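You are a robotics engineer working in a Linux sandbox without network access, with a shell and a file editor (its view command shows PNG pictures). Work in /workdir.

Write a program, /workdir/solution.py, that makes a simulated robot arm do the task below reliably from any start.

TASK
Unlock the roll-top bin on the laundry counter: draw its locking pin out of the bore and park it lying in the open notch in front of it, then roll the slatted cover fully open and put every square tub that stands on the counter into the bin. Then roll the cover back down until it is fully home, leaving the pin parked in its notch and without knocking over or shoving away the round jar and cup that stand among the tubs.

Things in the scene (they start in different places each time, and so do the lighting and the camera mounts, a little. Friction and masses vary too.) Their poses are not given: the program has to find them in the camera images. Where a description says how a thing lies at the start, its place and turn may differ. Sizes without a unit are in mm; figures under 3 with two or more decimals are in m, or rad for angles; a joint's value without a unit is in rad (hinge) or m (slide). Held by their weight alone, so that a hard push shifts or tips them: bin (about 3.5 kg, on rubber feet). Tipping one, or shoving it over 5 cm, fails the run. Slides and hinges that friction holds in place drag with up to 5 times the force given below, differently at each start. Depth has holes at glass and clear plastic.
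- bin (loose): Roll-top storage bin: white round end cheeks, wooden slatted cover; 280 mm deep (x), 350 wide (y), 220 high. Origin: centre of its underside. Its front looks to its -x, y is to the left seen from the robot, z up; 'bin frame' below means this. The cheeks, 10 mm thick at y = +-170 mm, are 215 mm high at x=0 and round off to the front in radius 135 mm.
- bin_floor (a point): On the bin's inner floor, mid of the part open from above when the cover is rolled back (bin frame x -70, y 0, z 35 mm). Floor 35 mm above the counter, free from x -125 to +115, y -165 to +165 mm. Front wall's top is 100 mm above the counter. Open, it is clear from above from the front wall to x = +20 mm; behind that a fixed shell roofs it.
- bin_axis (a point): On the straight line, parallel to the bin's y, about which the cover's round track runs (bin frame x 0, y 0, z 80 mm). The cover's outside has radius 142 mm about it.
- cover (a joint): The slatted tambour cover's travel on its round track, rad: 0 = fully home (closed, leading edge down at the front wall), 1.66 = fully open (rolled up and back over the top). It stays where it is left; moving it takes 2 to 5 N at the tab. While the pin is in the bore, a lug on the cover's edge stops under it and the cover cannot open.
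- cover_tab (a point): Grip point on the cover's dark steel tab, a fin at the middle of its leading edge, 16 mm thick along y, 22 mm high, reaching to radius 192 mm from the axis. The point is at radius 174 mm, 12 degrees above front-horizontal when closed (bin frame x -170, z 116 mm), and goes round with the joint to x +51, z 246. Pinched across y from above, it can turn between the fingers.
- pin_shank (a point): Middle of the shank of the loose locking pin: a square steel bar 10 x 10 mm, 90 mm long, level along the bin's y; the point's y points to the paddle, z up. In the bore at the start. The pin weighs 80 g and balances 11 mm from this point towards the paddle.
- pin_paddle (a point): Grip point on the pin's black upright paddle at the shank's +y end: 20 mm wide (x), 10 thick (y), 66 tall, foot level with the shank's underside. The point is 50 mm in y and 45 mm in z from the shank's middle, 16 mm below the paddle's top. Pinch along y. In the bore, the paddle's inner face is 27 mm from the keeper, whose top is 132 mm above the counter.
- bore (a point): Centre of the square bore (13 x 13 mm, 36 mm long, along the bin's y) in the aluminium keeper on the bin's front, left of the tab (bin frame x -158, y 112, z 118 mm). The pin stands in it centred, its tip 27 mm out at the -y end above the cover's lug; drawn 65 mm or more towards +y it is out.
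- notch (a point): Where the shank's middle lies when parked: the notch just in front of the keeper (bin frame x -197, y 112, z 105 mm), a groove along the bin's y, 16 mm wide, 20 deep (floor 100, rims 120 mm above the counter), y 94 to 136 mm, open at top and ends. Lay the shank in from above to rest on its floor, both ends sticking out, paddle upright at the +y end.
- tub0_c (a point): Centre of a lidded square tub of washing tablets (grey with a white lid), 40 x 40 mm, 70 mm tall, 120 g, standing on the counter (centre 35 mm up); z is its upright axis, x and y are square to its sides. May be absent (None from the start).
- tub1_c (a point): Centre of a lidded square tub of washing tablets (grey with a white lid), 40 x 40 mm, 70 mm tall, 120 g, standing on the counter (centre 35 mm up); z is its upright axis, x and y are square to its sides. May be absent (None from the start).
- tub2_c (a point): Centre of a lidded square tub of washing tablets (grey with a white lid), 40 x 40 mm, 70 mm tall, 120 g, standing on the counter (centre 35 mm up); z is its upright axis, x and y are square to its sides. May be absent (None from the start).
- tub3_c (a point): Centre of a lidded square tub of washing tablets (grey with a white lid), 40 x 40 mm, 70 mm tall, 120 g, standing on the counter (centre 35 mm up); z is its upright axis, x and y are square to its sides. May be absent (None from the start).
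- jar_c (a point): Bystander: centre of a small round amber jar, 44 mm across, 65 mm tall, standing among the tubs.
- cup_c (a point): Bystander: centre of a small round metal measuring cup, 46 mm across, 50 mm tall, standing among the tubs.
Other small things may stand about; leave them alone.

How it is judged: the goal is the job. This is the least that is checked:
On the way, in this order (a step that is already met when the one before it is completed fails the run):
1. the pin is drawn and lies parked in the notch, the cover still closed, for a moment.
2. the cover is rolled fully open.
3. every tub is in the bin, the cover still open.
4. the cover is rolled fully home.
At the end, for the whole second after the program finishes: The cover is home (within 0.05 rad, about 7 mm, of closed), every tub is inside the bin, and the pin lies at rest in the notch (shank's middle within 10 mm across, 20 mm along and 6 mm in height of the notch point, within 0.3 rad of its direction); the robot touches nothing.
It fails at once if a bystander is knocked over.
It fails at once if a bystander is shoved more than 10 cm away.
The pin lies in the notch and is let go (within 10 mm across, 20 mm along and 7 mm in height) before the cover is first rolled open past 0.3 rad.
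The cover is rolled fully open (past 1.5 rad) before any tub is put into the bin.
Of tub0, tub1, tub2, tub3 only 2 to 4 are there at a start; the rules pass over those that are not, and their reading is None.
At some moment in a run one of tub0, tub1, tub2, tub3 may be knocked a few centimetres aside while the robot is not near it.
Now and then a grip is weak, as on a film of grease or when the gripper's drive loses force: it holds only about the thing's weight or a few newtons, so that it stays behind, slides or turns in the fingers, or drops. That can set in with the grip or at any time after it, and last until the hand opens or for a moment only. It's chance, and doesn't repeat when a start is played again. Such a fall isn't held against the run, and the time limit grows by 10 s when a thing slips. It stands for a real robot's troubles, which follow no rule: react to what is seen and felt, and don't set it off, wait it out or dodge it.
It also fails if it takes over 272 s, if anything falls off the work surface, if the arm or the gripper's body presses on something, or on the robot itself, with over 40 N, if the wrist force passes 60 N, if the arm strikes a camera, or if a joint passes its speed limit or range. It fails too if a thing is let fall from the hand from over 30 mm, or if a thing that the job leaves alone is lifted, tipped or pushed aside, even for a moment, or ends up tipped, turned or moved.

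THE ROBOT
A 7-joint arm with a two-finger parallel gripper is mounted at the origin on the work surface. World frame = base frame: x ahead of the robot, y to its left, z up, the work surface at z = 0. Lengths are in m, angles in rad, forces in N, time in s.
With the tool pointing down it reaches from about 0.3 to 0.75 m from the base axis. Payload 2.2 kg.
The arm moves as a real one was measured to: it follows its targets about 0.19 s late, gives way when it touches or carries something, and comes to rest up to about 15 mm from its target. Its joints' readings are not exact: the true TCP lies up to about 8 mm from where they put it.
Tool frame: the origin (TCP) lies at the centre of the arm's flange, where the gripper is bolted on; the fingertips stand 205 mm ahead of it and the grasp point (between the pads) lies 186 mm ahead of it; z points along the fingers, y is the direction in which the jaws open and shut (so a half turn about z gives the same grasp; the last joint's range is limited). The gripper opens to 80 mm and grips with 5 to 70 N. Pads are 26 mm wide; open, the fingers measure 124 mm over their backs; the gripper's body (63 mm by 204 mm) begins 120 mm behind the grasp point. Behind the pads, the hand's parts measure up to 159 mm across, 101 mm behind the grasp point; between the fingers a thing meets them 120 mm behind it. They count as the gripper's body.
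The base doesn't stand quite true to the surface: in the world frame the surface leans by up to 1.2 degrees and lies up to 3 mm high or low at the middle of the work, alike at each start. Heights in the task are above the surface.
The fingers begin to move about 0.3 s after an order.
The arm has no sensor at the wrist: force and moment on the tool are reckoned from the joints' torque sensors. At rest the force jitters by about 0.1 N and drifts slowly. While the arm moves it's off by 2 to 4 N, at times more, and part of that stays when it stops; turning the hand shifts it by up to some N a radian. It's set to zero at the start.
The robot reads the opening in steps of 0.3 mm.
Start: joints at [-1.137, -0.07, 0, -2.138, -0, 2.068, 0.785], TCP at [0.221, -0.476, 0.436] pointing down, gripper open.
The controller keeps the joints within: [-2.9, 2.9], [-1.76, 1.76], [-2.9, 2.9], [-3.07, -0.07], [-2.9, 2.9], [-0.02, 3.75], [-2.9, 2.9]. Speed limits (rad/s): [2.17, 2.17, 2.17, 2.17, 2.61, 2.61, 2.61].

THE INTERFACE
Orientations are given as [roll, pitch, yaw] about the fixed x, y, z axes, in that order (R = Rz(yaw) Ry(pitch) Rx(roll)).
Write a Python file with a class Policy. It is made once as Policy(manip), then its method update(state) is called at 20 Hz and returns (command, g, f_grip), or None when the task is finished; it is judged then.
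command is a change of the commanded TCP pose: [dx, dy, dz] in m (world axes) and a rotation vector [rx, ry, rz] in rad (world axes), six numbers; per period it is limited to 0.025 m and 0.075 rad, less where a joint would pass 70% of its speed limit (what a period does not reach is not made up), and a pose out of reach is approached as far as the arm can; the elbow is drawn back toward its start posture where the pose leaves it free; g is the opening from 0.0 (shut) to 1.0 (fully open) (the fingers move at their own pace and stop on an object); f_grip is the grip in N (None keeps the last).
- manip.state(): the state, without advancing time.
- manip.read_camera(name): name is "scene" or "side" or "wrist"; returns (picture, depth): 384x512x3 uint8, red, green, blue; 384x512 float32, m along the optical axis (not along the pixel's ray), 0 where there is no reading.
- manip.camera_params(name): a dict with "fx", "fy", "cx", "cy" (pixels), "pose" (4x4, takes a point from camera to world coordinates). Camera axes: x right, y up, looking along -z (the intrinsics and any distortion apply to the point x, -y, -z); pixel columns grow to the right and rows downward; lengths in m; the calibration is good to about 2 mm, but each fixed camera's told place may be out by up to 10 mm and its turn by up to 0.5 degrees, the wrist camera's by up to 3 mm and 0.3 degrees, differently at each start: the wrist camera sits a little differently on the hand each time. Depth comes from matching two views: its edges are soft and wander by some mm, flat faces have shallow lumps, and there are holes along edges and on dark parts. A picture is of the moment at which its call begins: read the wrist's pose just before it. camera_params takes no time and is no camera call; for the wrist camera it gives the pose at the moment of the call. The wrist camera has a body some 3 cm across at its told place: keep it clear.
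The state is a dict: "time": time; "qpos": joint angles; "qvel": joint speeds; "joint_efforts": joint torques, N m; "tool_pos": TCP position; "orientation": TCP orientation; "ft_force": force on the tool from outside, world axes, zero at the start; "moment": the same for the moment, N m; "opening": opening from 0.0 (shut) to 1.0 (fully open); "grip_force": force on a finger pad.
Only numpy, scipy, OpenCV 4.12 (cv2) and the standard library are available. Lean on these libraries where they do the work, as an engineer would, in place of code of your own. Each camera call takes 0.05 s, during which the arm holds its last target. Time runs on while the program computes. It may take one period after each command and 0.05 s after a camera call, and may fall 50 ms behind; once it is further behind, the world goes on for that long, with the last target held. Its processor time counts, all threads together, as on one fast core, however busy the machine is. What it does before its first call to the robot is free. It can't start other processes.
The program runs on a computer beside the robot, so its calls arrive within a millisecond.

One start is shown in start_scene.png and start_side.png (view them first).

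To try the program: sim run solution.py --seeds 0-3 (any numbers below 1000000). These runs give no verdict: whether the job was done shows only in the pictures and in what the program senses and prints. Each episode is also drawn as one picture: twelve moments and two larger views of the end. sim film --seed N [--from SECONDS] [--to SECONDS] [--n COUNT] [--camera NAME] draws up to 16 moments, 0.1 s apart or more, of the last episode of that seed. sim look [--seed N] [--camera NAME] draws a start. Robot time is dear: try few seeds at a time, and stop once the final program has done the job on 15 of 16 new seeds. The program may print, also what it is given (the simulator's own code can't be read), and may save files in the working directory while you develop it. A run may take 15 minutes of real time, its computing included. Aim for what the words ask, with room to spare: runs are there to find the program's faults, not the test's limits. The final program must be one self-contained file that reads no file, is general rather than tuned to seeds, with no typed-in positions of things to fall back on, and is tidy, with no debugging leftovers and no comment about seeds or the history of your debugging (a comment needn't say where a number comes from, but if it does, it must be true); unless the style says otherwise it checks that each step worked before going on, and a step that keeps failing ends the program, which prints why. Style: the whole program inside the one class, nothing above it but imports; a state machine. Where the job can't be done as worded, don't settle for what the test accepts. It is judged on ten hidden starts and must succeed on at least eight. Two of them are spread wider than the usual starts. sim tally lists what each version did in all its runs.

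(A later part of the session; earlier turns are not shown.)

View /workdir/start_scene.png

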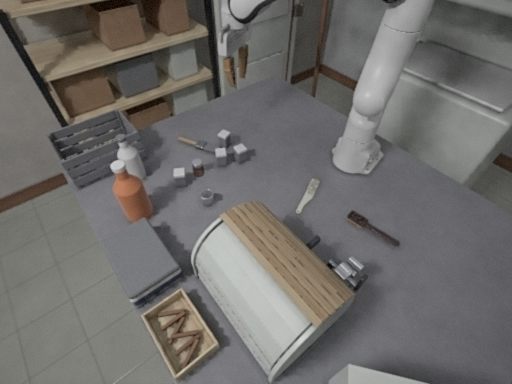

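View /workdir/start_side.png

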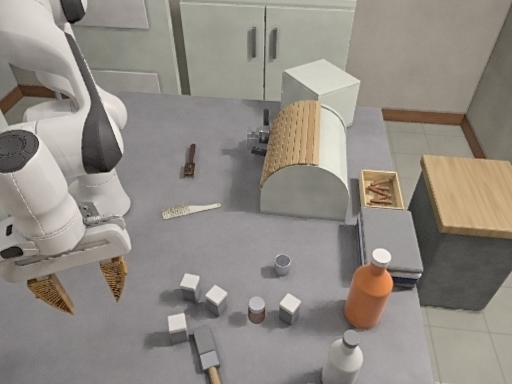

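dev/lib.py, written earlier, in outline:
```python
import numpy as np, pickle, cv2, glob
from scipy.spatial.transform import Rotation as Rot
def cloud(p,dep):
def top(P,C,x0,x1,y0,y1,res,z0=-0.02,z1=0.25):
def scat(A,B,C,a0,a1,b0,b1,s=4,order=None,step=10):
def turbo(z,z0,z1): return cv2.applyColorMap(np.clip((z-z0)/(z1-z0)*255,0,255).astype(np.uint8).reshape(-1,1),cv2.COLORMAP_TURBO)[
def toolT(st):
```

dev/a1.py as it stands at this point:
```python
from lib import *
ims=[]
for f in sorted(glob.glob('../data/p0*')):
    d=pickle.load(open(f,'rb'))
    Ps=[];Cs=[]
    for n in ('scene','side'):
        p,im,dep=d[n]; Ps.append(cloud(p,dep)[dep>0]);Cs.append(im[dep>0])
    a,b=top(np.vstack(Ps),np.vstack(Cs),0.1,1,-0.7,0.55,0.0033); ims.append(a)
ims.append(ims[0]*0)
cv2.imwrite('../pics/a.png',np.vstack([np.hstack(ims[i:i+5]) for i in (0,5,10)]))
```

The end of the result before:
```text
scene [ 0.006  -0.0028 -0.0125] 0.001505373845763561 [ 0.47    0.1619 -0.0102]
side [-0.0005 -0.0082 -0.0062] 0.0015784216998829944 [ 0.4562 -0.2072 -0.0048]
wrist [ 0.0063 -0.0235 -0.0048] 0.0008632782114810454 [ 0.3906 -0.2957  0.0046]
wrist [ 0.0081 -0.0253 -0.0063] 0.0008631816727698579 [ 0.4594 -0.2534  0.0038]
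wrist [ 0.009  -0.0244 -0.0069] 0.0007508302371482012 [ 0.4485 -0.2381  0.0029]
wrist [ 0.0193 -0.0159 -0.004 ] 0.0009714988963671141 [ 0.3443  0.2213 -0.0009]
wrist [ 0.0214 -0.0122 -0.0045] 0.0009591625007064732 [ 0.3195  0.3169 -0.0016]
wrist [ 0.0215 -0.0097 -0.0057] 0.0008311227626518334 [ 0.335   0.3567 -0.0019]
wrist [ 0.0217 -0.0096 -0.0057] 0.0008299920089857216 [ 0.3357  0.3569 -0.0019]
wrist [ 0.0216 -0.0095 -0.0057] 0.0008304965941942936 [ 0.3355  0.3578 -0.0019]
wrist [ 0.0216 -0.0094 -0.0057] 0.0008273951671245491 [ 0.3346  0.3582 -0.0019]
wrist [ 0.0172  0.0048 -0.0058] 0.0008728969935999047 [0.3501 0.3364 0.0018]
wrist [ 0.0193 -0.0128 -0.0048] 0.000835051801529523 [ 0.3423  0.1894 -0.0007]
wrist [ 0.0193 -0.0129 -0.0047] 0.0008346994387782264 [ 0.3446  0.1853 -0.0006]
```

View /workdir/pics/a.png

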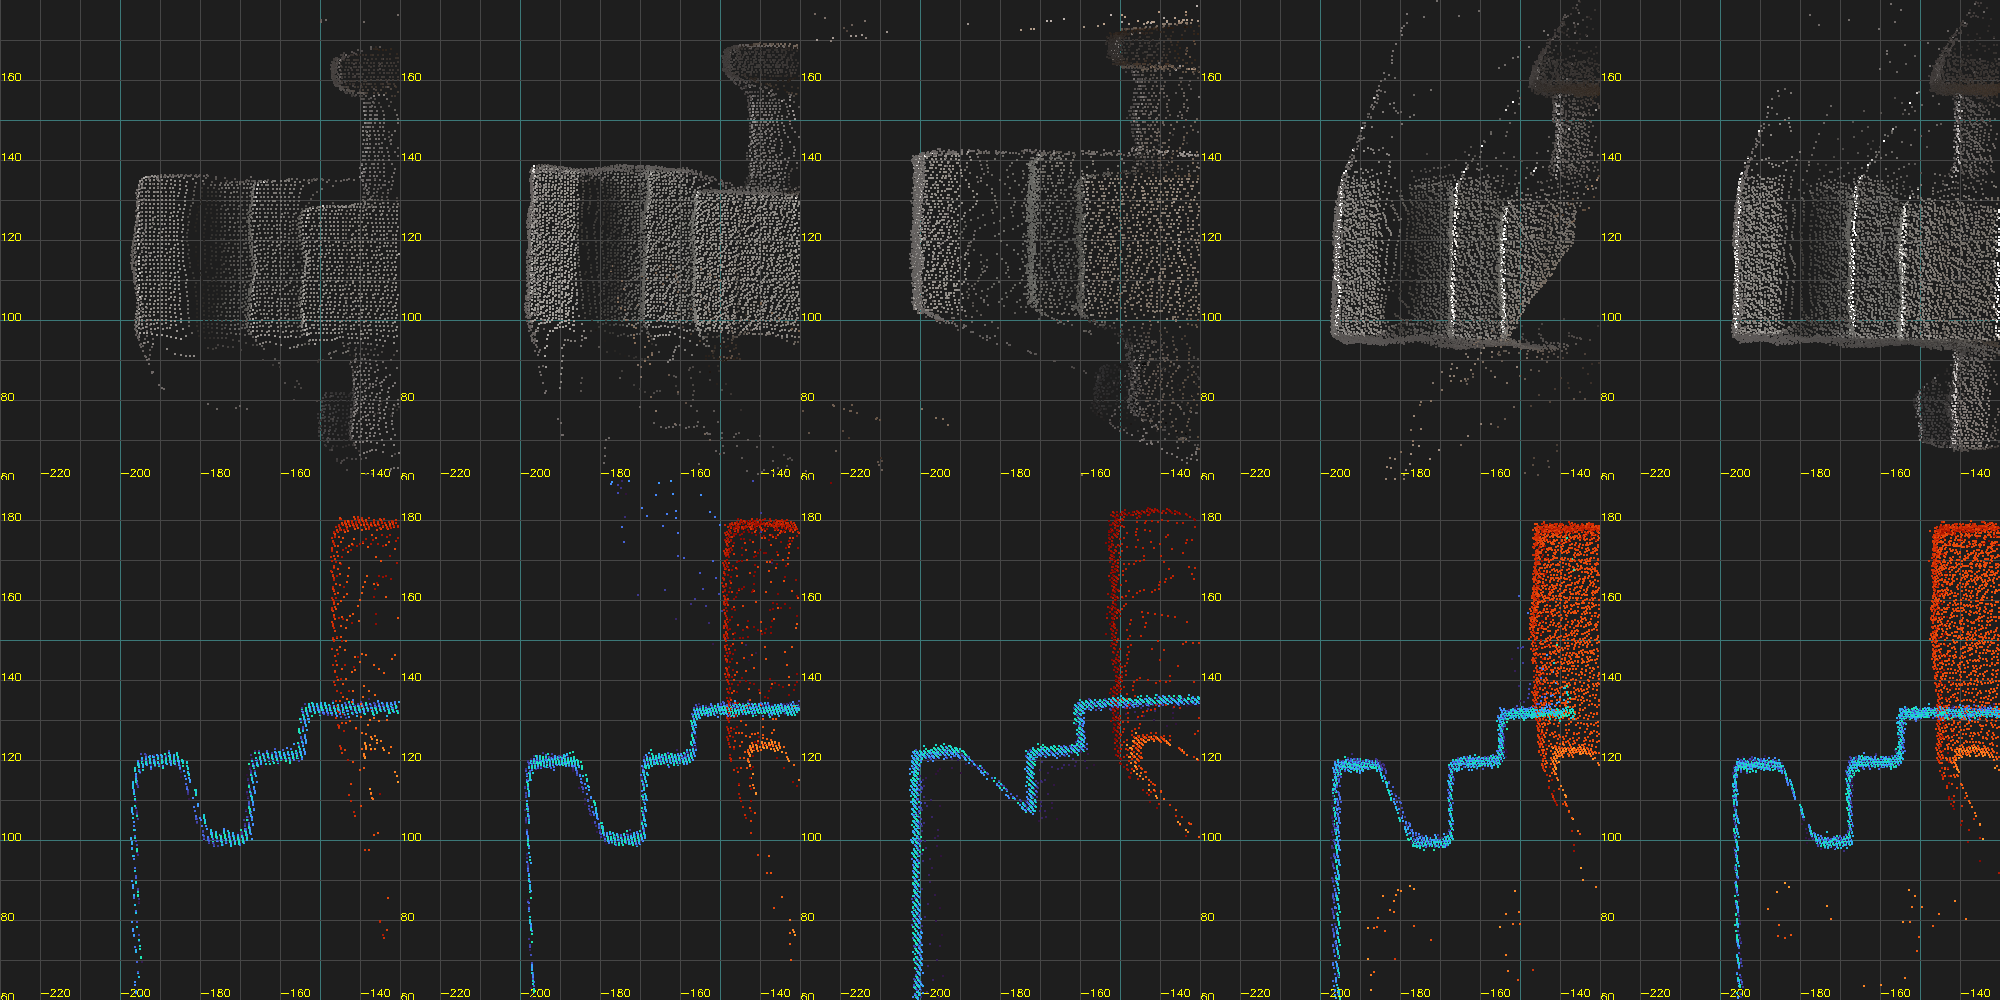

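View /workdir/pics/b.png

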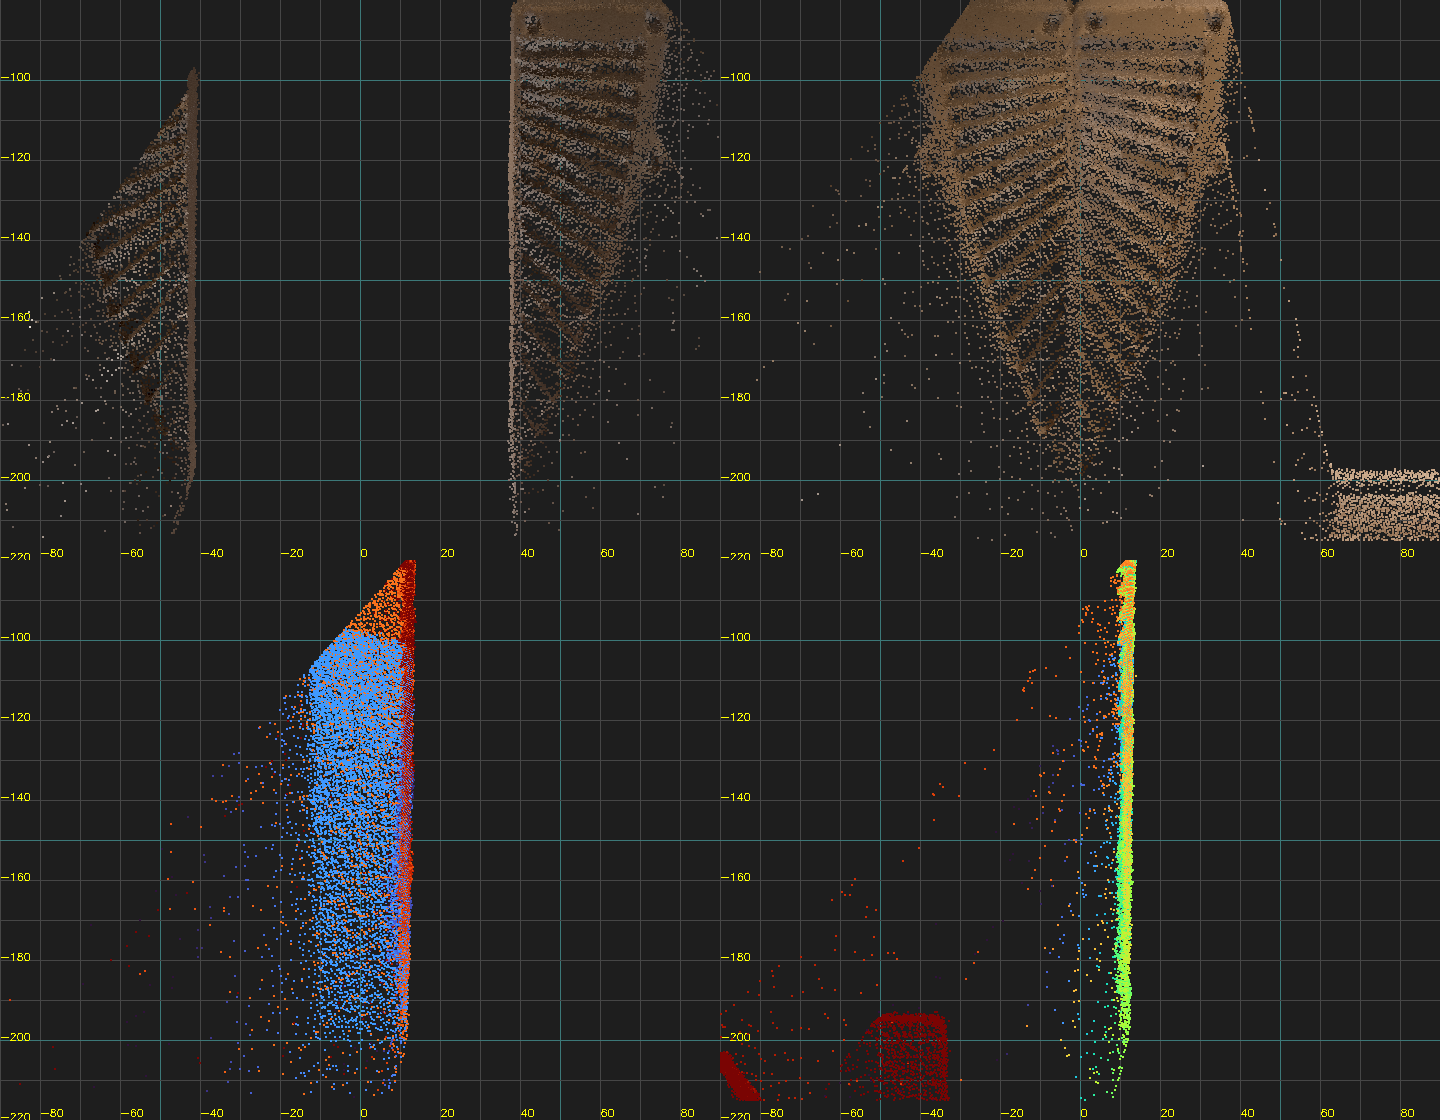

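```bash
cd /workdir/dev; cat > a4.py <<'E'
from lib import *
log,shots,b=pickle.load(open(sorted(glob.glob('../data/p1*'))[-1],'rb'))
ims=[]
for ii in ((0,),(1,),(5,11,13)):
    P=np.vstack([cloud(shots[i][2],shots[i][4])[shots[i][4]>0] for i in ii]); C=np.vstack([shots[i][3][shots[i][4]>0][:,::-1] for i in ii])
    Q=(P-[b[0],b[1],0])@Rot.from_euler('z',b[2]).as_matrix()*1e3-[20,0,0]
    k=abs(Q[:,1])<150
    im=scat(Q[k,0],Q[k,2],C[k],-230,170,-20,240,s=2.4)
    cv2.circle(im,(int(230*2.4),int(160*2.4)),int(142*2.4),(0,255,0),1)
    ims.append(im)
k=abs(Q[:,1])<12
ims.append(scat(Q[k,0],Q[k,2],turbo(Q[k,1],-12,12),-230,170,-20,240,s=2.4))
cv2.imwrite('../pics/a.png',np.vstack([np.hstack(ims[:2]),np.hstack(ims[2:])]))
E
python3 a4.py
```

View /workdir/pics/a.png

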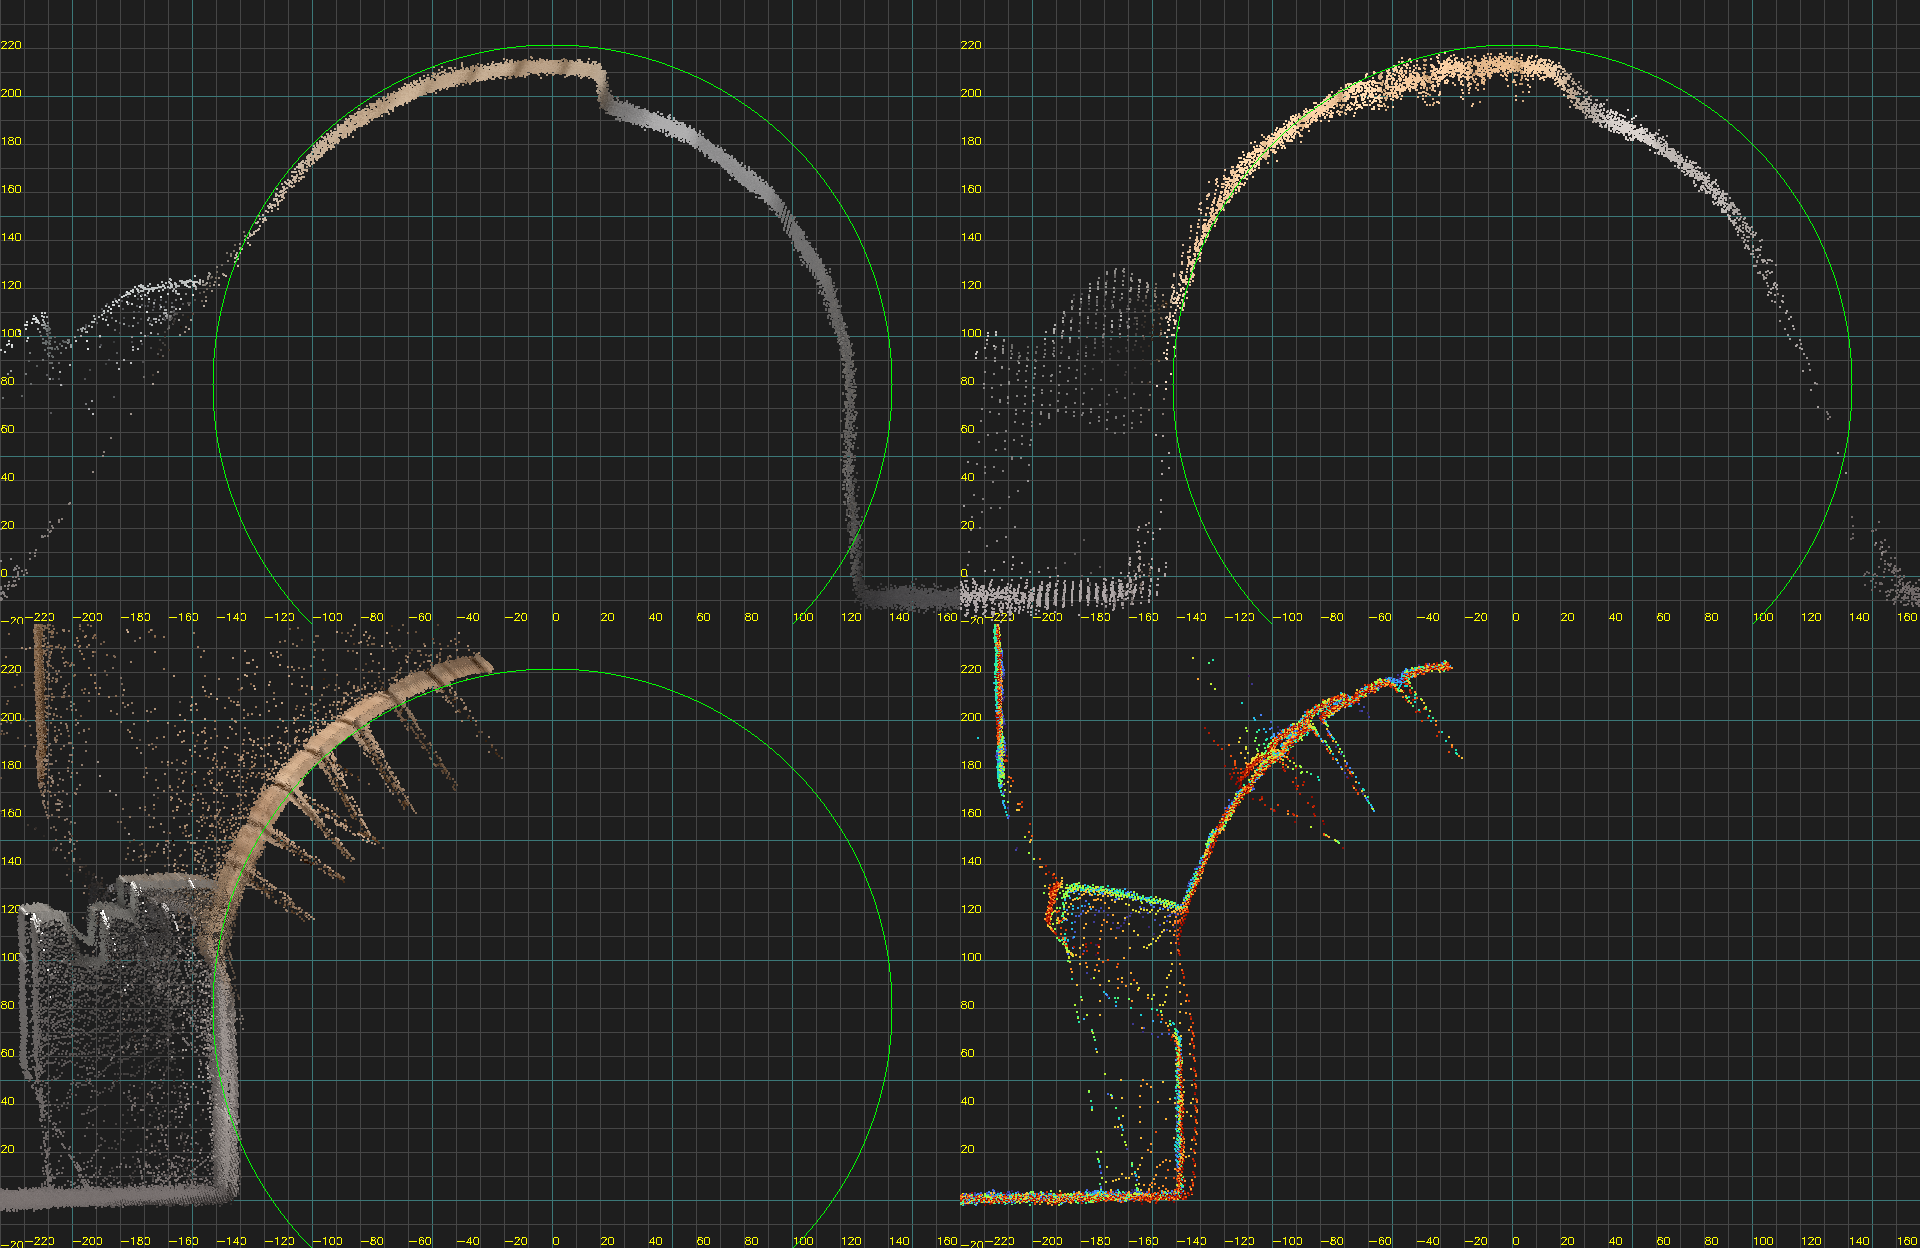

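```bash
cd /workdir; cat > solution.py <<'E'
from collections import Counter, deque

import cv2
import numpy as np
from scipy import ndimage
from scipy.optimize import least_squares
from scipy.spatial.transform import Rotation


class Policy:
    """Unlocks the roll-top bin, parks the pin, stows the tubs and shuts the cover.

    A state machine: each state is a generator method that yields one command per
    period and returns the next state (None when the job is done). Poses are 4x4
    matrices. The "hand" frame is the tool frame moved to the grasp point. Shapes
    are lists of boxes, each a (centre, half size) pair.
    """

    class Failure(Exception):
        """A step kept failing; the message says why."""

    # Arm and gripper
    DT = 0.05
    LAG_PERIODS = 4
    GRASP_OFFSET = 0.186
    TIP = 0.019
    STROKE = 0.080
    TRIM_GAIN = 2.5
    TRAVEL_Z = 0.31

    # Bin, in the bin frame
    AXIS_Z = 0.080
    COVER_RADIUS = 0.142
    SHELL_RADIUS = 0.126
    CHEEK_RADIUS = 0.135
    FLOOR_Z = 0.035
    OPEN_ANGLE = 1.66
    TAB_ANGLE = np.radians(12)
    TAB_RADIUS = 0.174
    TAB_LEAN = 0.2
    BORE = np.array([-0.158, 0.112, 0.118])
    NOTCH = np.array([-0.197, 0.112, 0.105])
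    BIN_BOXES = np.array([
        [(-0.130, 0, 0.050), (0.005, 0.170, 0.050)],        # front wall
        [(-0.005, 0, 0.0175), (0.125, 0.170, 0.0175)],      # floor
        [(-0.156, 0.112, 0.091), (0.021, 0.018, 0.041)],    # keeper
        [(-0.183, 0.115, 0.085), (0.006, 0.021, 0.035)],    # notch, rear rim
        [(-0.211, 0.115, 0.085), (0.006, 0.021, 0.035)],    # notch, front rim
        [(-0.197, 0.115, 0.075), (0.020, 0.021, 0.025)]])   # notch, floor
    LUG = np.array([[(-0.156, 0.074, 0.105), (0.016, 0.008, 0.006)]])
    TAB = np.array([[(-0.165, 0, 0), (0.027, 0.008, 0.011)]])

    # Pin, in the frame of its shank's middle, and tub, in the frame of its centre
    PIN = np.array([[(0, 0, 0), (0.005, 0.045, 0.005)],
                    [(0, 0.050, 0.028), (0.010, 0.005, 0.033)]])
    PADDLE = np.array([0, 0.050, 0.045])
    TUB_SIDE = 0.040
    TUB_HEIGHT = 0.070

    def __init__(self, manip):
        self.manip = manip
        self.tries = Counter()
        self.state = self.find_bin()
        self.opening, self.grip = 1.0, 30.0
        self.sense(manip.state())
        self.target = self.hand.copy()
        self.sent = self.hand.copy()
        self.trail = deque([self.target] * self.LAG_PERIODS, self.LAG_PERIODS)
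        self.trim = np.zeros(6)
        self.bin = None
        self.cover = 0.0
        self.pin = None
        self.held = None

    def update(self, state):
        self.sense(state)
        while self.state is not None:
            try:
                return next(self.state), self.opening, self.grip
            except StopIteration as finished:
                self.state = finished.value and finished.value()
            except self.Failure as failure:
                print(f"Stopped at {self.time:.0f} s: {failure}")
                self.state = None
        return None

    def attempt(self, step, limit):
        self.tries[step] += 1
        if self.tries[step] > limit:
            raise self.Failure(f"could not {step} in {limit} tries")

    # ------------------------------------------------------------------ states

    def find_bin(self):
        """Rough pose of the bin from the fixed cameras."""
        self.attempt("find the bin", 3)
        yield from self.wait(self.DT)
        self.bin = self.rough_bin_pose(self.fixed_cloud())
        return self.find_bin if self.bin is None else self.inspect_lock

    def inspect_lock(self):
        """Measure bin and pin with the wrist camera and see what the pin needs."""
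        self.attempt("park the pin", 7)
        self.opening = 1.0
        yield from self.travel(self.bin @ self.down((-0.135, 0.05, 0.265)))
        points = self.wrist_cloud()
        self.refine_bin(points, rough=self.pin is None)
        self.pin = self.find_pin(points)
        if self.pin is None:
            raise self.Failure("pin not seen")
        return self.open_cover if self.is_parked(self.pin) else self.grip_pin

    def grip_pin(self):
        grasp = self.pin @ self.down(self.PADDLE)
        self.opening = 0.036 / self.STROKE
        yield from self.move(self.raised(grasp, 0.05))
        yield from self.settle(0.002)
        if (yield from self.move(grasp, speed=0.05, guard=10)):
            yield from self.settle()
            if (yield from self.close(0.010, force=40)):
                self.held = np.linalg.inv(self.hand) @ self.pin
                return self.draw_pin
        yield from self.let_go(0.036)
        return self.inspect_lock

    def draw_pin(self):
        """Slide the pin along the bore until its tip is well clear of the keeper."""
        place = self.local(self.bin, self.pin[:3, 3])
        stroke = self.bin[:3, :3] @ (0, self.BORE[1] + 0.078 - place[1], self.BORE[2] - place[2])
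        along = np.outer(self.bin[:3, 1], self.bin[:3, 1])
        goal = self.pose(stroke) @ self.target
        if (yield from self.move(goal, speed=0.04, guard=20, free=along)):
            yield from self.settle(0.002)
            return self.park_pin
        yield from self.let_go(0.036)
        return self.inspect_lock

    def park_pin(self):
        """Carry the pin over the notch, line it up by sight and lay it in."""
        seat = self.NOTCH - (0, 0.002, 0)
        for offset in ((0, 0.078, 0.033), (0, 0, 0.033), (0, 0, 0.024)):
            if not self.see_held_pin():
                yield from self.let_go(0.036)
                return self.inspect_lock
            goal = self.bin @ self.pose(seat + offset) @ np.linalg.inv(self.held)
            yield from self.move(goal, speed=0.08, guard=12)
            yield from self.settle(0.001)
        self.see_held_pin()
        goal = self.bin @ self.pose(seat) @ np.linalg.inv(self.held)
        yield from self.move(goal, speed=0.02, guard=6)
        yield from self.wait(0.4)
        self.see_held_pin()
        yield from self.let_go(0.036)
        return self.inspect_lock

    def open_cover(self):
        yield from self.inspect_cover()
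        if self.cover > self.OPEN_ANGLE - 0.06:
            return self.survey
        self.attempt("roll the cover open", 5)
        yield from self.roll(self.OPEN_ANGLE)
        return self.open_cover

    def survey(self):
        yield from self.travel(self.bin @ self.down((-0.04, -0.02, self.TRAVEL_Z)))
        self.wrist_cloud()
        self.fixed_cloud()
        yield from self.travel(self.down((0.52, -0.3, self.TRAVEL_Z), yaw=2.0))
        self.wrist_cloud()
        return self.close_cover

    def close_cover(self):
        yield from self.inspect_cover()
        if self.cover < 0.02:
            return self.finish
        self.attempt("roll the cover home", 5)
        yield from self.roll(0.0)
        return self.close_cover

    def finish(self):
        yield from self.travel(self.bin @ self.down((-0.135, 0.05, 0.265)))
        print(f"Done at {self.time:.0f} s")

    # ------------------------------------------------------------------- cover

    def tab_grasp(self, angle):
        turn = angle + self.TAB_ANGLE
        point = (-self.TAB_RADIUS * np.cos(turn), 0, self.AXIS_Z + self.TAB_RADIUS * np.sin(turn))
        return self.bin @ self.down(point, lean=self.TAB_LEAN)

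    def inspect_cover(self):
        """Look at the tab from above and measure how far the cover stands open."""
        self.opening = 1.0
        yield from self.travel(self.raised(self.tab_grasp(self.cover), 0.085))
        points = self.wrist_cloud()
        self.cover = self.cover_angle(points)
        self.refine_bin(points)
        self.cover = self.cover_angle(points)

    def roll(self, end):
        """Pinch the tab and lead it round the track until the end, a stop or a slip."""
        start = self.cover
        grasp = self.tab_grasp(start)
        self.opening = 0.045 / self.STROKE
        yield from self.travel(self.raised(grasp, 0.045))
        if (yield from self.move(grasp, speed=0.05, guard=10)):
            yield from self.settle()
            if (yield from self.close(0.016, force=25)):
                rest = self.force
                beyond = end + 0.015 * np.sign(end - start)
                periods = int((1.0 + abs(end - start) / 0.4) / self.DT)
                for share in self.ramp(periods) + [1.0] * 10:
                    self.cover = start + share * (beyond - start)
                    yield self.command(self.tab_grasp(self.cover), free=np.zeros((3, 3)))
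                    if self.gap < 0.010 or np.linalg.norm(self.force - rest) > 30:
                        self.halt()
                        break
        yield from self.let_go(0.045)

    # ------------------------------------------------------------------ motion

    def sense(self, state):
        self.time = state["time"]
        self.force = np.array(state["ft_force"])
        self.gap = state["opening"] * self.STROKE
        tool = self.pose(state["tool_pos"], Rotation.from_euler("xyz", state["orientation"]))
        self.hand = tool @ self.pose((0, 0, self.GRASP_OFFSET))

    def command(self, target, free=np.eye(3)):
        """One period's command towards a hand pose.

        The arm stops short of its targets, so the error is integrated into a trim,
        but only while it moves slowly and along the directions `free` projects on.
        """
        pace = self.difference(target, self.trail[0]) / (self.LAG_PERIODS * self.DT)
        if np.linalg.norm(pace[:3]) < 0.08 and np.linalg.norm(pace[3:]) < 0.2:
            error = self.difference(self.trail[0], self.hand)
            self.trim[:3] += self.TRIM_GAIN * self.DT * free @ np.clip(error[:3], -0.008, 0.008)
            self.trim[3:] += self.TRIM_GAIN * self.DT * np.clip(error[3:], -0.03, 0.03)
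        self.trail.append(target)
        self.target = target
        order = self.nudged(target, self.trim)
        flange = self.pose((0, 0, -self.GRASP_OFFSET))
        step = self.difference(order @ flange, self.sent @ flange)
        self.sent = order
        return step

    def halt(self):
        """Make the pose the hand has reached its target."""
        self.target = self.hand.copy()
        self.trail.extend([self.target] * self.LAG_PERIODS)

    def wait(self, seconds):
        for _ in range(round(seconds / self.DT)):
            yield self.command(self.target, free=np.zeros((3, 3)))

    def settle(self, tolerance=0.001, timeout=2.5):
        """Hold the target until the hand rests on it."""
        calm = 0
        for _ in range(round(timeout / self.DT)):
            before = self.hand
            yield self.command(self.target)
            error = self.difference(self.target, self.hand)
            near = np.linalg.norm(error[:3]) < tolerance and np.linalg.norm(error[3:]) < 12 * tolerance
            still = np.linalg.norm(self.hand[:3, 3] - before[:3, 3]) < 0.0004
            calm = calm + 1 if near and still else 0
            if calm >= 2:
                return

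    @staticmethod
    def ramp(periods):
        share = np.arange(1, periods + 1) / periods
        return list(share * share * (3 - 2 * share))

    def move(self, goal, speed=0.25, guard=25, free=np.eye(3)):
        """Straight move; stops and returns False if the force changes by `guard`."""
        start, end = self.coordinates(self.target), self.coordinates(goal)
        change = end - start
        seconds = max(0.3, np.linalg.norm(change[:3]) / speed + 0.2, np.linalg.norm(change[3:]) / 0.8)
        rest = self.force
        for share in self.ramp(round(seconds / self.DT)) + [1.0] * self.LAG_PERIODS:
            at = start + share * change
            yield self.command(self.down(at[:3], *at[3:]), free)
            if np.linalg.norm(self.force - rest) > guard:
                self.halt()
                return False
        return True

    def travel(self, goal):
        """Go to a pose; if it is not close by, then by way of the travel height."""
        legs = [goal]
        if np.linalg.norm(goal[:2, 3] - self.target[:2, 3]) > 0.03:
            height = max(self.TRAVEL_Z, goal[2, 3], self.target[2, 3])
            legs = [self.raised(end, height - end[2, 3]) for end in (self.target, goal)] + legs
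        for leg in legs:
            if np.linalg.norm(self.difference(leg, self.target)) > 0.002:
                if not (yield from self.move(leg)):
                    raise self.Failure("the arm ran into something on its way")
        yield from self.settle(0.004)

    def close(self, width, force):
        """Shut the fingers; True if they stop on something of the given width."""
        self.opening, self.grip = 0.0, force
        yield from self.fingers_rest()
        return abs(self.gap - width) < 0.005

    def let_go(self, width):
        """Open the fingers to a width and lift the hand clear."""
        self.opening = width / self.STROKE
        yield from self.fingers_rest()
        yield from self.move(self.raised(self.target, 0.06), speed=0.12)

    def fingers_rest(self):
        yield from self.wait(0.45)
        for _ in range(15):
            before = self.gap
            yield from self.wait(0.1)
            if abs(self.gap - before) < 0.0005:
                return

    # ---------------------------------------------------------------- geometry

    @staticmethod
    def pose(position=(0, 0, 0), rotation=None):
        pose = np.eye(4)
        pose[:3, 3] = position
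        if rotation is not None:
            pose[:3, :3] = rotation.as_matrix()
        return pose

    def down(self, position, yaw=np.pi, lean=0.0, roll=0.0):
        """Hand pose with the fingers down; the camera is on the side `yaw` points
        to, and `lean` tips the hand over to that side."""
        return self.pose(position, Rotation.from_euler("ZYX", (yaw, lean, np.pi + roll)))

    def coordinates(self, hand):
        """Inverse of down(), with the yaw in the turn that the last joint can reach."""
        yaw, lean, roll = Rotation.from_matrix(hand[:3, :3] * (1, -1, -1)).as_euler("ZYX")
        middle = np.arctan2(hand[1, 3], hand[0, 3]) + np.pi / 4
        return np.r_[hand[:3, 3], middle + self.wrap(yaw - middle), lean, roll]

    @staticmethod
    def wrap(angle):
        return (angle + np.pi) % (2 * np.pi) - np.pi

    def raised(self, pose, height):
        return self.pose((0, 0, height)) @ pose

    @staticmethod
    def difference(a, b):
        """Shift and rotation vector, in world axes, that take pose b to pose a."""
        return np.r_[a[:3, 3] - b[:3, 3], Rotation.from_matrix(a[:3, :3] @ b[:3, :3].T).as_rotvec()]

    def nudged(self, pose, change):
        """Inverse of difference()."""
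        result = self.pose(pose[:3, 3] + change[:3])
        result[:3, :3] = Rotation.from_rotvec(change[3:]).as_matrix() @ pose[:3, :3]
        return result

    @staticmethod
    def local(frame, points):
        return (points - frame[:3, 3]) @ frame[:3, :3]

    @staticmethod
    def placed(frame, points):
        return points @ frame[:3, :3].T + frame[:3, 3]

    @staticmethod
    def box_distance(points, boxes):
        """Signed distance from each point to a shape."""
        excess = np.abs(points.T[None] - boxes[:, 0, :, None]) - boxes[:, 1, :, None]
        outside = np.sqrt((np.maximum(excess, 0) ** 2).sum(axis=1))
        return (outside + np.minimum(excess.max(axis=1), 0)).min(axis=0)

    def on_cover(self, points, angle):
        """Bin-frame points in a frame that has turned `angle` about the cover's axis."""
        return self.local(self.pose((0, 0, self.AXIS_Z), Rotation.from_euler("y", angle)), points)

    def bin_distance(self, points):
        """Signed distance from bin-frame points to the bin and the counter under it."""
        x, y, z = points.T
        radius = np.hypot(x, np.maximum(z - self.AXIS_Z, 0))
        cheeks = np.maximum(radius - self.CHEEK_RADIUS, np.abs(np.abs(y) - 0.170) - 0.005)
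        shell = np.max([np.abs(radius - self.SHELL_RADIUS + 0.004) - 0.004, 0.020 - x, np.abs(y) - 0.170], axis=0)
        turned = self.on_cover(points, self.cover)
        cover = np.max([np.abs(np.hypot(turned[:, 0], turned[:, 2]) - self.COVER_RADIUS + 0.008) - 0.008,
                        0.020 - turned[:, 2], turned[:, 0] - 0.020, np.abs(y) - 0.172], axis=0)
        lug = self.box_distance(turned + (0, 0, self.AXIS_Z), self.LUG)
        tab = self.box_distance(self.on_cover(points, self.cover + self.TAB_ANGLE), self.TAB)
        return np.min([z, cheeks, shell, cover, lug, tab, self.box_distance(points, self.BIN_BOXES)], axis=0)

    def finger_distance(self, points, gap):
        """Signed distance from hand-frame points to the two tapered fingers."""
        x, y, z = np.abs(points[:, 0]), np.abs(points[:, 1]) - gap / 2, points[:, 2]
        thickness = np.clip(0.003 + 0.45 * (self.TIP - z), 0.003, 0.042)
        return np.max([x - 0.013, -y, y - thickness, z - self.TIP], axis=0)

    # -------------------------------------------------------------- perception

    def depth_points(self, name):
        """World point of each pixel, and the pixels whose depth is not smeared by an edge."""
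        camera = self.manip.camera_params(name)
        depth = self.manip.read_camera(name)[1]
        row, column = np.indices(depth.shape)
        rays = np.dstack([(column - camera["cx"]) / camera["fx"], (camera["cy"] - row) / camera["fy"],
                          -np.ones(depth.shape)])
        window = np.ones((3, 3), np.uint8)
        spread = cv2.dilate(depth, window) - cv2.erode(np.where(depth > 0, depth, np.float32(9)), window)
        valid = (depth > 0) & (spread < 10 * depth / camera["fx"])
        return self.placed(np.array(camera["pose"]), rays * depth[..., None]), valid

    def fixed_cloud(self):
        """Points from both fixed cameras, with z as the height above the counter."""
        clouds = []
        for name in ("scene", "side"):
            points, valid = self.depth_points(name)
            points = points[valid]
            points = points[(np.hypot(points[:, 0], points[:, 1]) < 0.95) & (points[:, 2] > -0.04)]
            points[:, 2] = self.local(self.counter_frame(points), points)[:, 2]
            clouds.append(points)
        return np.vstack(clouds)

    def wrist_cloud(self):
        """Points from the wrist camera, without the fingers."""
        self.sense(self.manip.state())
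        points, valid = self.depth_points("wrist")
        points = points[valid]
        return points[self.finger_distance(self.local(self.hand, points), self.gap + 0.002) > 0.005]

    def counter_frame(self, points):
        """Frame whose xy plane is the counter as these points show it."""
        points = self.thinned(points[np.abs(points[:, 2]) < 0.03], 4000)
        if len(points) < 200:
            return np.eye(4)
        design = np.c_[points[:, :2], np.ones(len(points))]
        plane = np.array([0, 0, np.median(points[:, 2])])
        for gate in (0.012, 0.006, 0.003):
            near = np.abs(design @ plane - points[:, 2]) < gate
            plane = np.linalg.lstsq(design[near], points[near, 2], rcond=None)[0]
        return self.pose((0, 0, plane[2]), Rotation.from_rotvec((plane[1], -plane[0], 0)))

    @staticmethod
    def thinned(points, count):
        return points[::len(points) // count + 1]

    def fit(self, points, distance, guess, gates, stiffness=0.3):
        """Pose of a shape that lays its surface on the points near it.

        `stiffness` holds the pose to the guess in directions the points leave free.
        """
        weights = stiffness * np.array([1, 1, 1, 0.1, 0.1, 0.1])
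        change = np.zeros(6)
        for gate in gates:
            near = points[np.abs(distance(self.local(self.nudged(guess, change), points))) < gate]

            def residuals(trial):
                return np.r_[distance(self.local(self.nudged(guess, trial), near)), weights * trial]

            change = least_squares(residuals, change, loss="soft_l1", f_scale=0.001,
                                   x_scale=(1, 1, 1, 10, 10, 10), ftol=1e-3, max_nfev=10).x
        return self.nudged(guess, change)

    def rough_bin_pose(self, points):
        """Fit the bin to the largest patch of the counter that is as high as its top."""
        cell = 0.006
        top = points[(points[:, 2] > 0.16) & (points[:, 2] < 0.235)]
        index = tuple(((top[:, :2] + 1) / cell).astype(int).T)
        grid = np.zeros((round(2 / cell) + 1,) * 2, bool)
        grid[index] = True
        labels = ndimage.label(ndimage.binary_opening(ndimage.binary_closing(grid), iterations=2))[0][index]
        for label, _ in Counter(labels[labels > 0]).most_common(3):
            patch = top[labels == label]
            centre, size, degrees = cv2.minAreaRect(patch[:, :2].astype(np.float32))
            if abs(max(size) - 0.35) < 0.05 and abs(min(size) - 0.22) < 0.06:
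                yaw = np.radians(degrees + (90 if size[0] > size[1] else 0))
                guess = self.pose((*centre, 0), Rotation.from_euler("z", self.wrap(2 * yaw) / 2))
                around = points[np.linalg.norm(points[:, :2] - centre, axis=1) < 0.3]
                return self.fit(self.thinned(around, 2500), self.bin_distance, guess, (0.03, 0.01))
        return None

    def refine_bin(self, points, rough=False):
        """Fit the bin to a wrist view, with most weight on the keeper and the tab."""
        for gates in ((0.025, 0.010), (0.005, 0.003)) if rough else ((0.007, 0.003),):
            seen = self.local(self.bin, points)
            keeper = self.box_distance(seen, self.BIN_BOXES[2:]) < gates[0]
            tab = self.box_distance(self.on_cover(seen, self.cover + self.TAB_ANGLE), self.TAB) < gates[0]
            others = ~keeper & ~tab & (np.abs(seen[:, :2]).max(axis=1) < 0.35)
            sample = np.vstack([self.thinned(points[part], count)
                                for part, count in ((keeper, 700), (tab, 200), (others, 1200))])
            self.bin = self.fit(sample, self.bin_distance, self.bin, gates, stiffness=1.0)

    def cover_angle(self, points):
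        """The cover's angle at which the tab's surface lies closest to the points."""
        seen = self.local(self.bin, points)
        radius = np.hypot(seen[:, 0], seen[:, 2] - self.AXIS_Z)
        seen = self.thinned(seen[(np.abs(seen[:, 1]) < 0.014) & (radius > 0.150) & (radius < 0.2)
                                 & (seen[:, 2] > self.AXIS_Z)], 300)
        if len(seen) < 30:
            raise self.Failure("the cover's tab is not to be seen")
        angles = np.arange(-0.05, self.OPEN_ANGLE + 0.08, 0.005)
        misfit = [np.minimum(np.abs(self.box_distance(self.on_cover(seen, angle + self.TAB_ANGLE), self.TAB)),
                             0.004).mean() for angle in angles]
        return angles[np.argmin(misfit)]

    def loose_points(self, points, centre, reach):
        """The points within reach of a centre that belong neither to bin nor to counter."""
        points = points[np.linalg.norm(points - centre, axis=1) < reach]
        return points[self.bin_distance(self.local(self.bin, points)) > 0.0025]

    def pin_distance(self, points):
        return self.box_distance(points, self.PIN)

    def best_pin(self, points, guesses):
        """The pin's pose fitted from the most promising guesses; None if it fits badly."""
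        points = self.thinned(points, 600)

        def support(pose, gate=0.002):
            return np.sum(np.abs(self.pin_distance(self.local(pose, points))) < gate)

        guesses = sorted(guesses, key=lambda pose: -support(pose, 0.005))[:2]
        best = max((self.fit(points, self.pin_distance, guess, (0.015, 0.006, 0.003)) for guess in guesses),
                   key=support)
        return best if support(best) > max(40, 0.5 * len(points)) else None

    def find_pin(self, points):
        points = self.loose_points(points, self.placed(self.bin, self.BORE + (-0.02, 0.04, 0.01)), 0.1)
        guesses = [self.bin @ self.pose(place + (0, shift, 0))
                   for place in (self.BORE, self.NOTCH) for shift in np.arange(-0.02, 0.06, 0.01)]
        return self.best_pin(points, guesses)

    def see_held_pin(self):
        """Measure the bin and how the pin sits in the hand; False if it is not there."""
        points = self.wrist_cloud()
        self.refine_bin(points)
        expected = self.hand @ self.held
        pin = self.best_pin(self.loose_points(points, expected[:3, 3], 0.085), [expected])
        if pin is None or self.gap < 0.006:
            return False
        self.pin, self.held = pin, np.linalg.inv(self.hand) @ pin
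        return True

    def is_parked(self, pin):
        offset = self.difference(np.linalg.inv(self.bin) @ pin, self.pose(self.NOTCH))
        return np.all(np.abs(offset) < (0.006, 0.012, 0.004, 0.12, 0.25, 0.15))
E
cat > dev/hooks.py <<'E'


import pickle as _pk, os as _os
np.set_printoptions(precision=1, suppress=True, linewidth=200)
_Base = Policy
class Policy(_Base):
    def __init__(s, m):
        s._log=[]; s._shots=[]; s._name=None
        import time; s._id='%d'%(time.time()*10)
        outer=s
        class M:
            def state(_): return m.state()
            def camera_params(_,n): return m.camera_params(n)
            def read_camera(_,n):
                st=m.state(); p=m.camera_params(n); im,dep=m.read_camera(n)
                outer._shots.append((n,st,p,im,dep,dict(bin=outer.bin,cover=outer.cover,held=outer.held,state=outer._name))); return im,dep
        super().__init__(M())
    def update(s, st):
        try: r=super().update(st)
        except Exception:
            s._dump(); raise
        n=s.state.__name__ if s.state else None
        if n!=s._name: print('%.1f'%st['time'],'->',n); s._name=n
        s._log.append((st,s.target,s.trim.copy(),n,s.opening))
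        if r is None or st['time']>270: s._dump()
        return r
    def _dump(s): _pk.dump((s._log,s._shots),open('/workdir/data/r_%s.pkl'%s._id,'wb'))
    def _rel(s,p): return s.difference(np.linalg.inv(s.bin)@p,np.eye(4))*1e3
    def refine_bin(s,*a,**k):
        b=s.bin; super().refine_bin(*a,**k); d=s.difference(s.bin,b)*1e3
        if VERB or abs(d[:3]).max()>6: print('   bin d',d)
    def best_pin(s,p,g,*a,**k):
        r=super().best_pin(p,g,*a,**k); print('   %.1f pin'%s.time,len(p),None if r is None else s._rel(r)); return r
    def cover_angle(s,p):
        r=super().cover_angle(p); print('   %.1f cover %.3f'%(s.time,r)); return r
    def halt(s):
        print('   %.1f HALT'%s.time,s.force,'gap %.1f'%(s.gap*1e3)); super().halt()
    def close(s,*a,**k):
        r=yield from super().close(*a,**k); print('   %.1f close'%s.time,r,'gap %.1f'%(s.gap*1e3)); return r
VERB=True
E
cat > dev/go.sh <<'E'
#!/bin/bash
cd /workdir; cat solution.py dev/hooks.py $2 > dev/run.py; sim run dev/run.py --seeds $1
E
chmod +x dev/go.sh
cat > dev/off.py <<'E'
from lib import *
import sys,time; sys.path.insert(0,'..')
from solution import Policy
class Fake:
    def __init__(s,st): s.st=st; s.cams={}
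    def state(s): return s.st
    def camera_params(s,n): return s.cams[n][0]
    def read_camera(s,n): return s.cams[n][1:3]
    def set(s,shot): s.st=shot[1]; s.cams[shot[0]]=shot[2:5]
E
cat > dev/t1.py <<'E'
from off import *
for f in sorted(glob.glob('../data/p0*')):
    d=pickle.load(open(f,'rb')); m=Fake(d['st']); m.cams=d; p=Policy(m); t=time.time()
    b=p.rough_bin_pose(p.fixed_cloud()); print(None if b is None else p.difference(b,np.eye(4)),round(time.time()-t,2))
log,shots,b=pickle.load(open(sorted(glob.glob('../data/p1*'))[-1],'rb'))
m.set(shots[0]);m.set(shots[1]); p.bin=b0=p.rough_bin_pose(p.fixed_cloud());print(p.difference(p.bin,np.eye(4)))
for i in (5,6,7,12,13):
    m.set(shots[i]); p.bin=b0;t=time.time(); P=p.wrist_cloud(); p.refine_bin(P,True); pin=p.find_pin(P)
    print(p.difference(p.bin,np.eye(4)),pin is not None and p.difference(np.linalg.inv(p.bin)@pin,np.eye(4)),p.cover_angle(P) if i in (5,6,12) else '',round(time.time()-t,2))
E
cd dev; python3 t1.py
```

```text
[ 0.5937  0.1841  0.0003 -0.0001  0.0003  0.1087] 0.21
[ 0.586   0.0447  0.0003  0.0005 -0.0009 -0.1177] 0.26
[ 0.5829  0.1238  0.0001  0.0001 -0.0017 -0.0962] 0.2
[ 0.6107  0.1605  0.0006 -0.0033 -0.001   0.0198] 0.3
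[ 0.6226  0.1306 -0.     -0.0012 -0.0015 -0.0553] 0.21
[ 0.5763  0.1272  0.0004 -0.0008  0.001  -0.0944] 0.26
[ 0.5967  0.1359  0.0002 -0.001  -0.0003 -0.028 ] 0.26
[ 0.5939  0.1057  0.     -0.0001 -0.0021 -0.0609] 0.27
[ 0.632   0.1966  0.0005 -0.0007 -0.002   0.0665] 0.26
[ 0.6169  0.0286  0.0007 -0.0012 -0.0028  0.0624] 0.27
[ 0.5945  0.1333  0.0004 -0.0013 -0.0016 -0.0872] 0.21
[ 0.6409  0.1954  0.0007 -0.0007 -0.0027 -0.0751] 0.21
[ 0.5269  0.2405  0.0001  0.0006  0.0001 -0.1084] 0.2
[ 0.6341  0.1206  0.0003 -0.0013 -0.0024 -0.0549] 0.23
[ 0.5934  0.184   0.0004 -0.0004  0.0009  0.1079]
[ 0.5985  0.1763  0.0045 -0.0162 -0.0178  0.0864] [-0.157   0.1126  0.118  -0.0021 -0.0175 -0.0254] -2.7755575615628914e-17 0.5
[ 0.5974  0.1804  0.0057 -0.0122 -0.0207  0.09  ] [-0.1572  0.113   0.1181 -0.0026 -0.0264 -0.0097] -2.7755575615628914e-17 0.54
[ 0.5956  0.182   0.0054 -0.0107 -0.0211  0.091 ] [-0.1567  0.11    0.1184 -0.0109  0.0066  0.0381]  0.48
[ 0.5973  0.1804  0.0044 -0.0129 -0.019   0.0897] [-0.159   0.1118  0.1179  0.0002  0.0119 -0.008 ] -2.7755575615628914e-17 0.53
[ 0.5972  0.1809  0.0045 -0.0131 -0.0191  0.0918] [-0.1577  0.1116  0.118  -0.0017 -0.0043 -0.0014]  0.49
```

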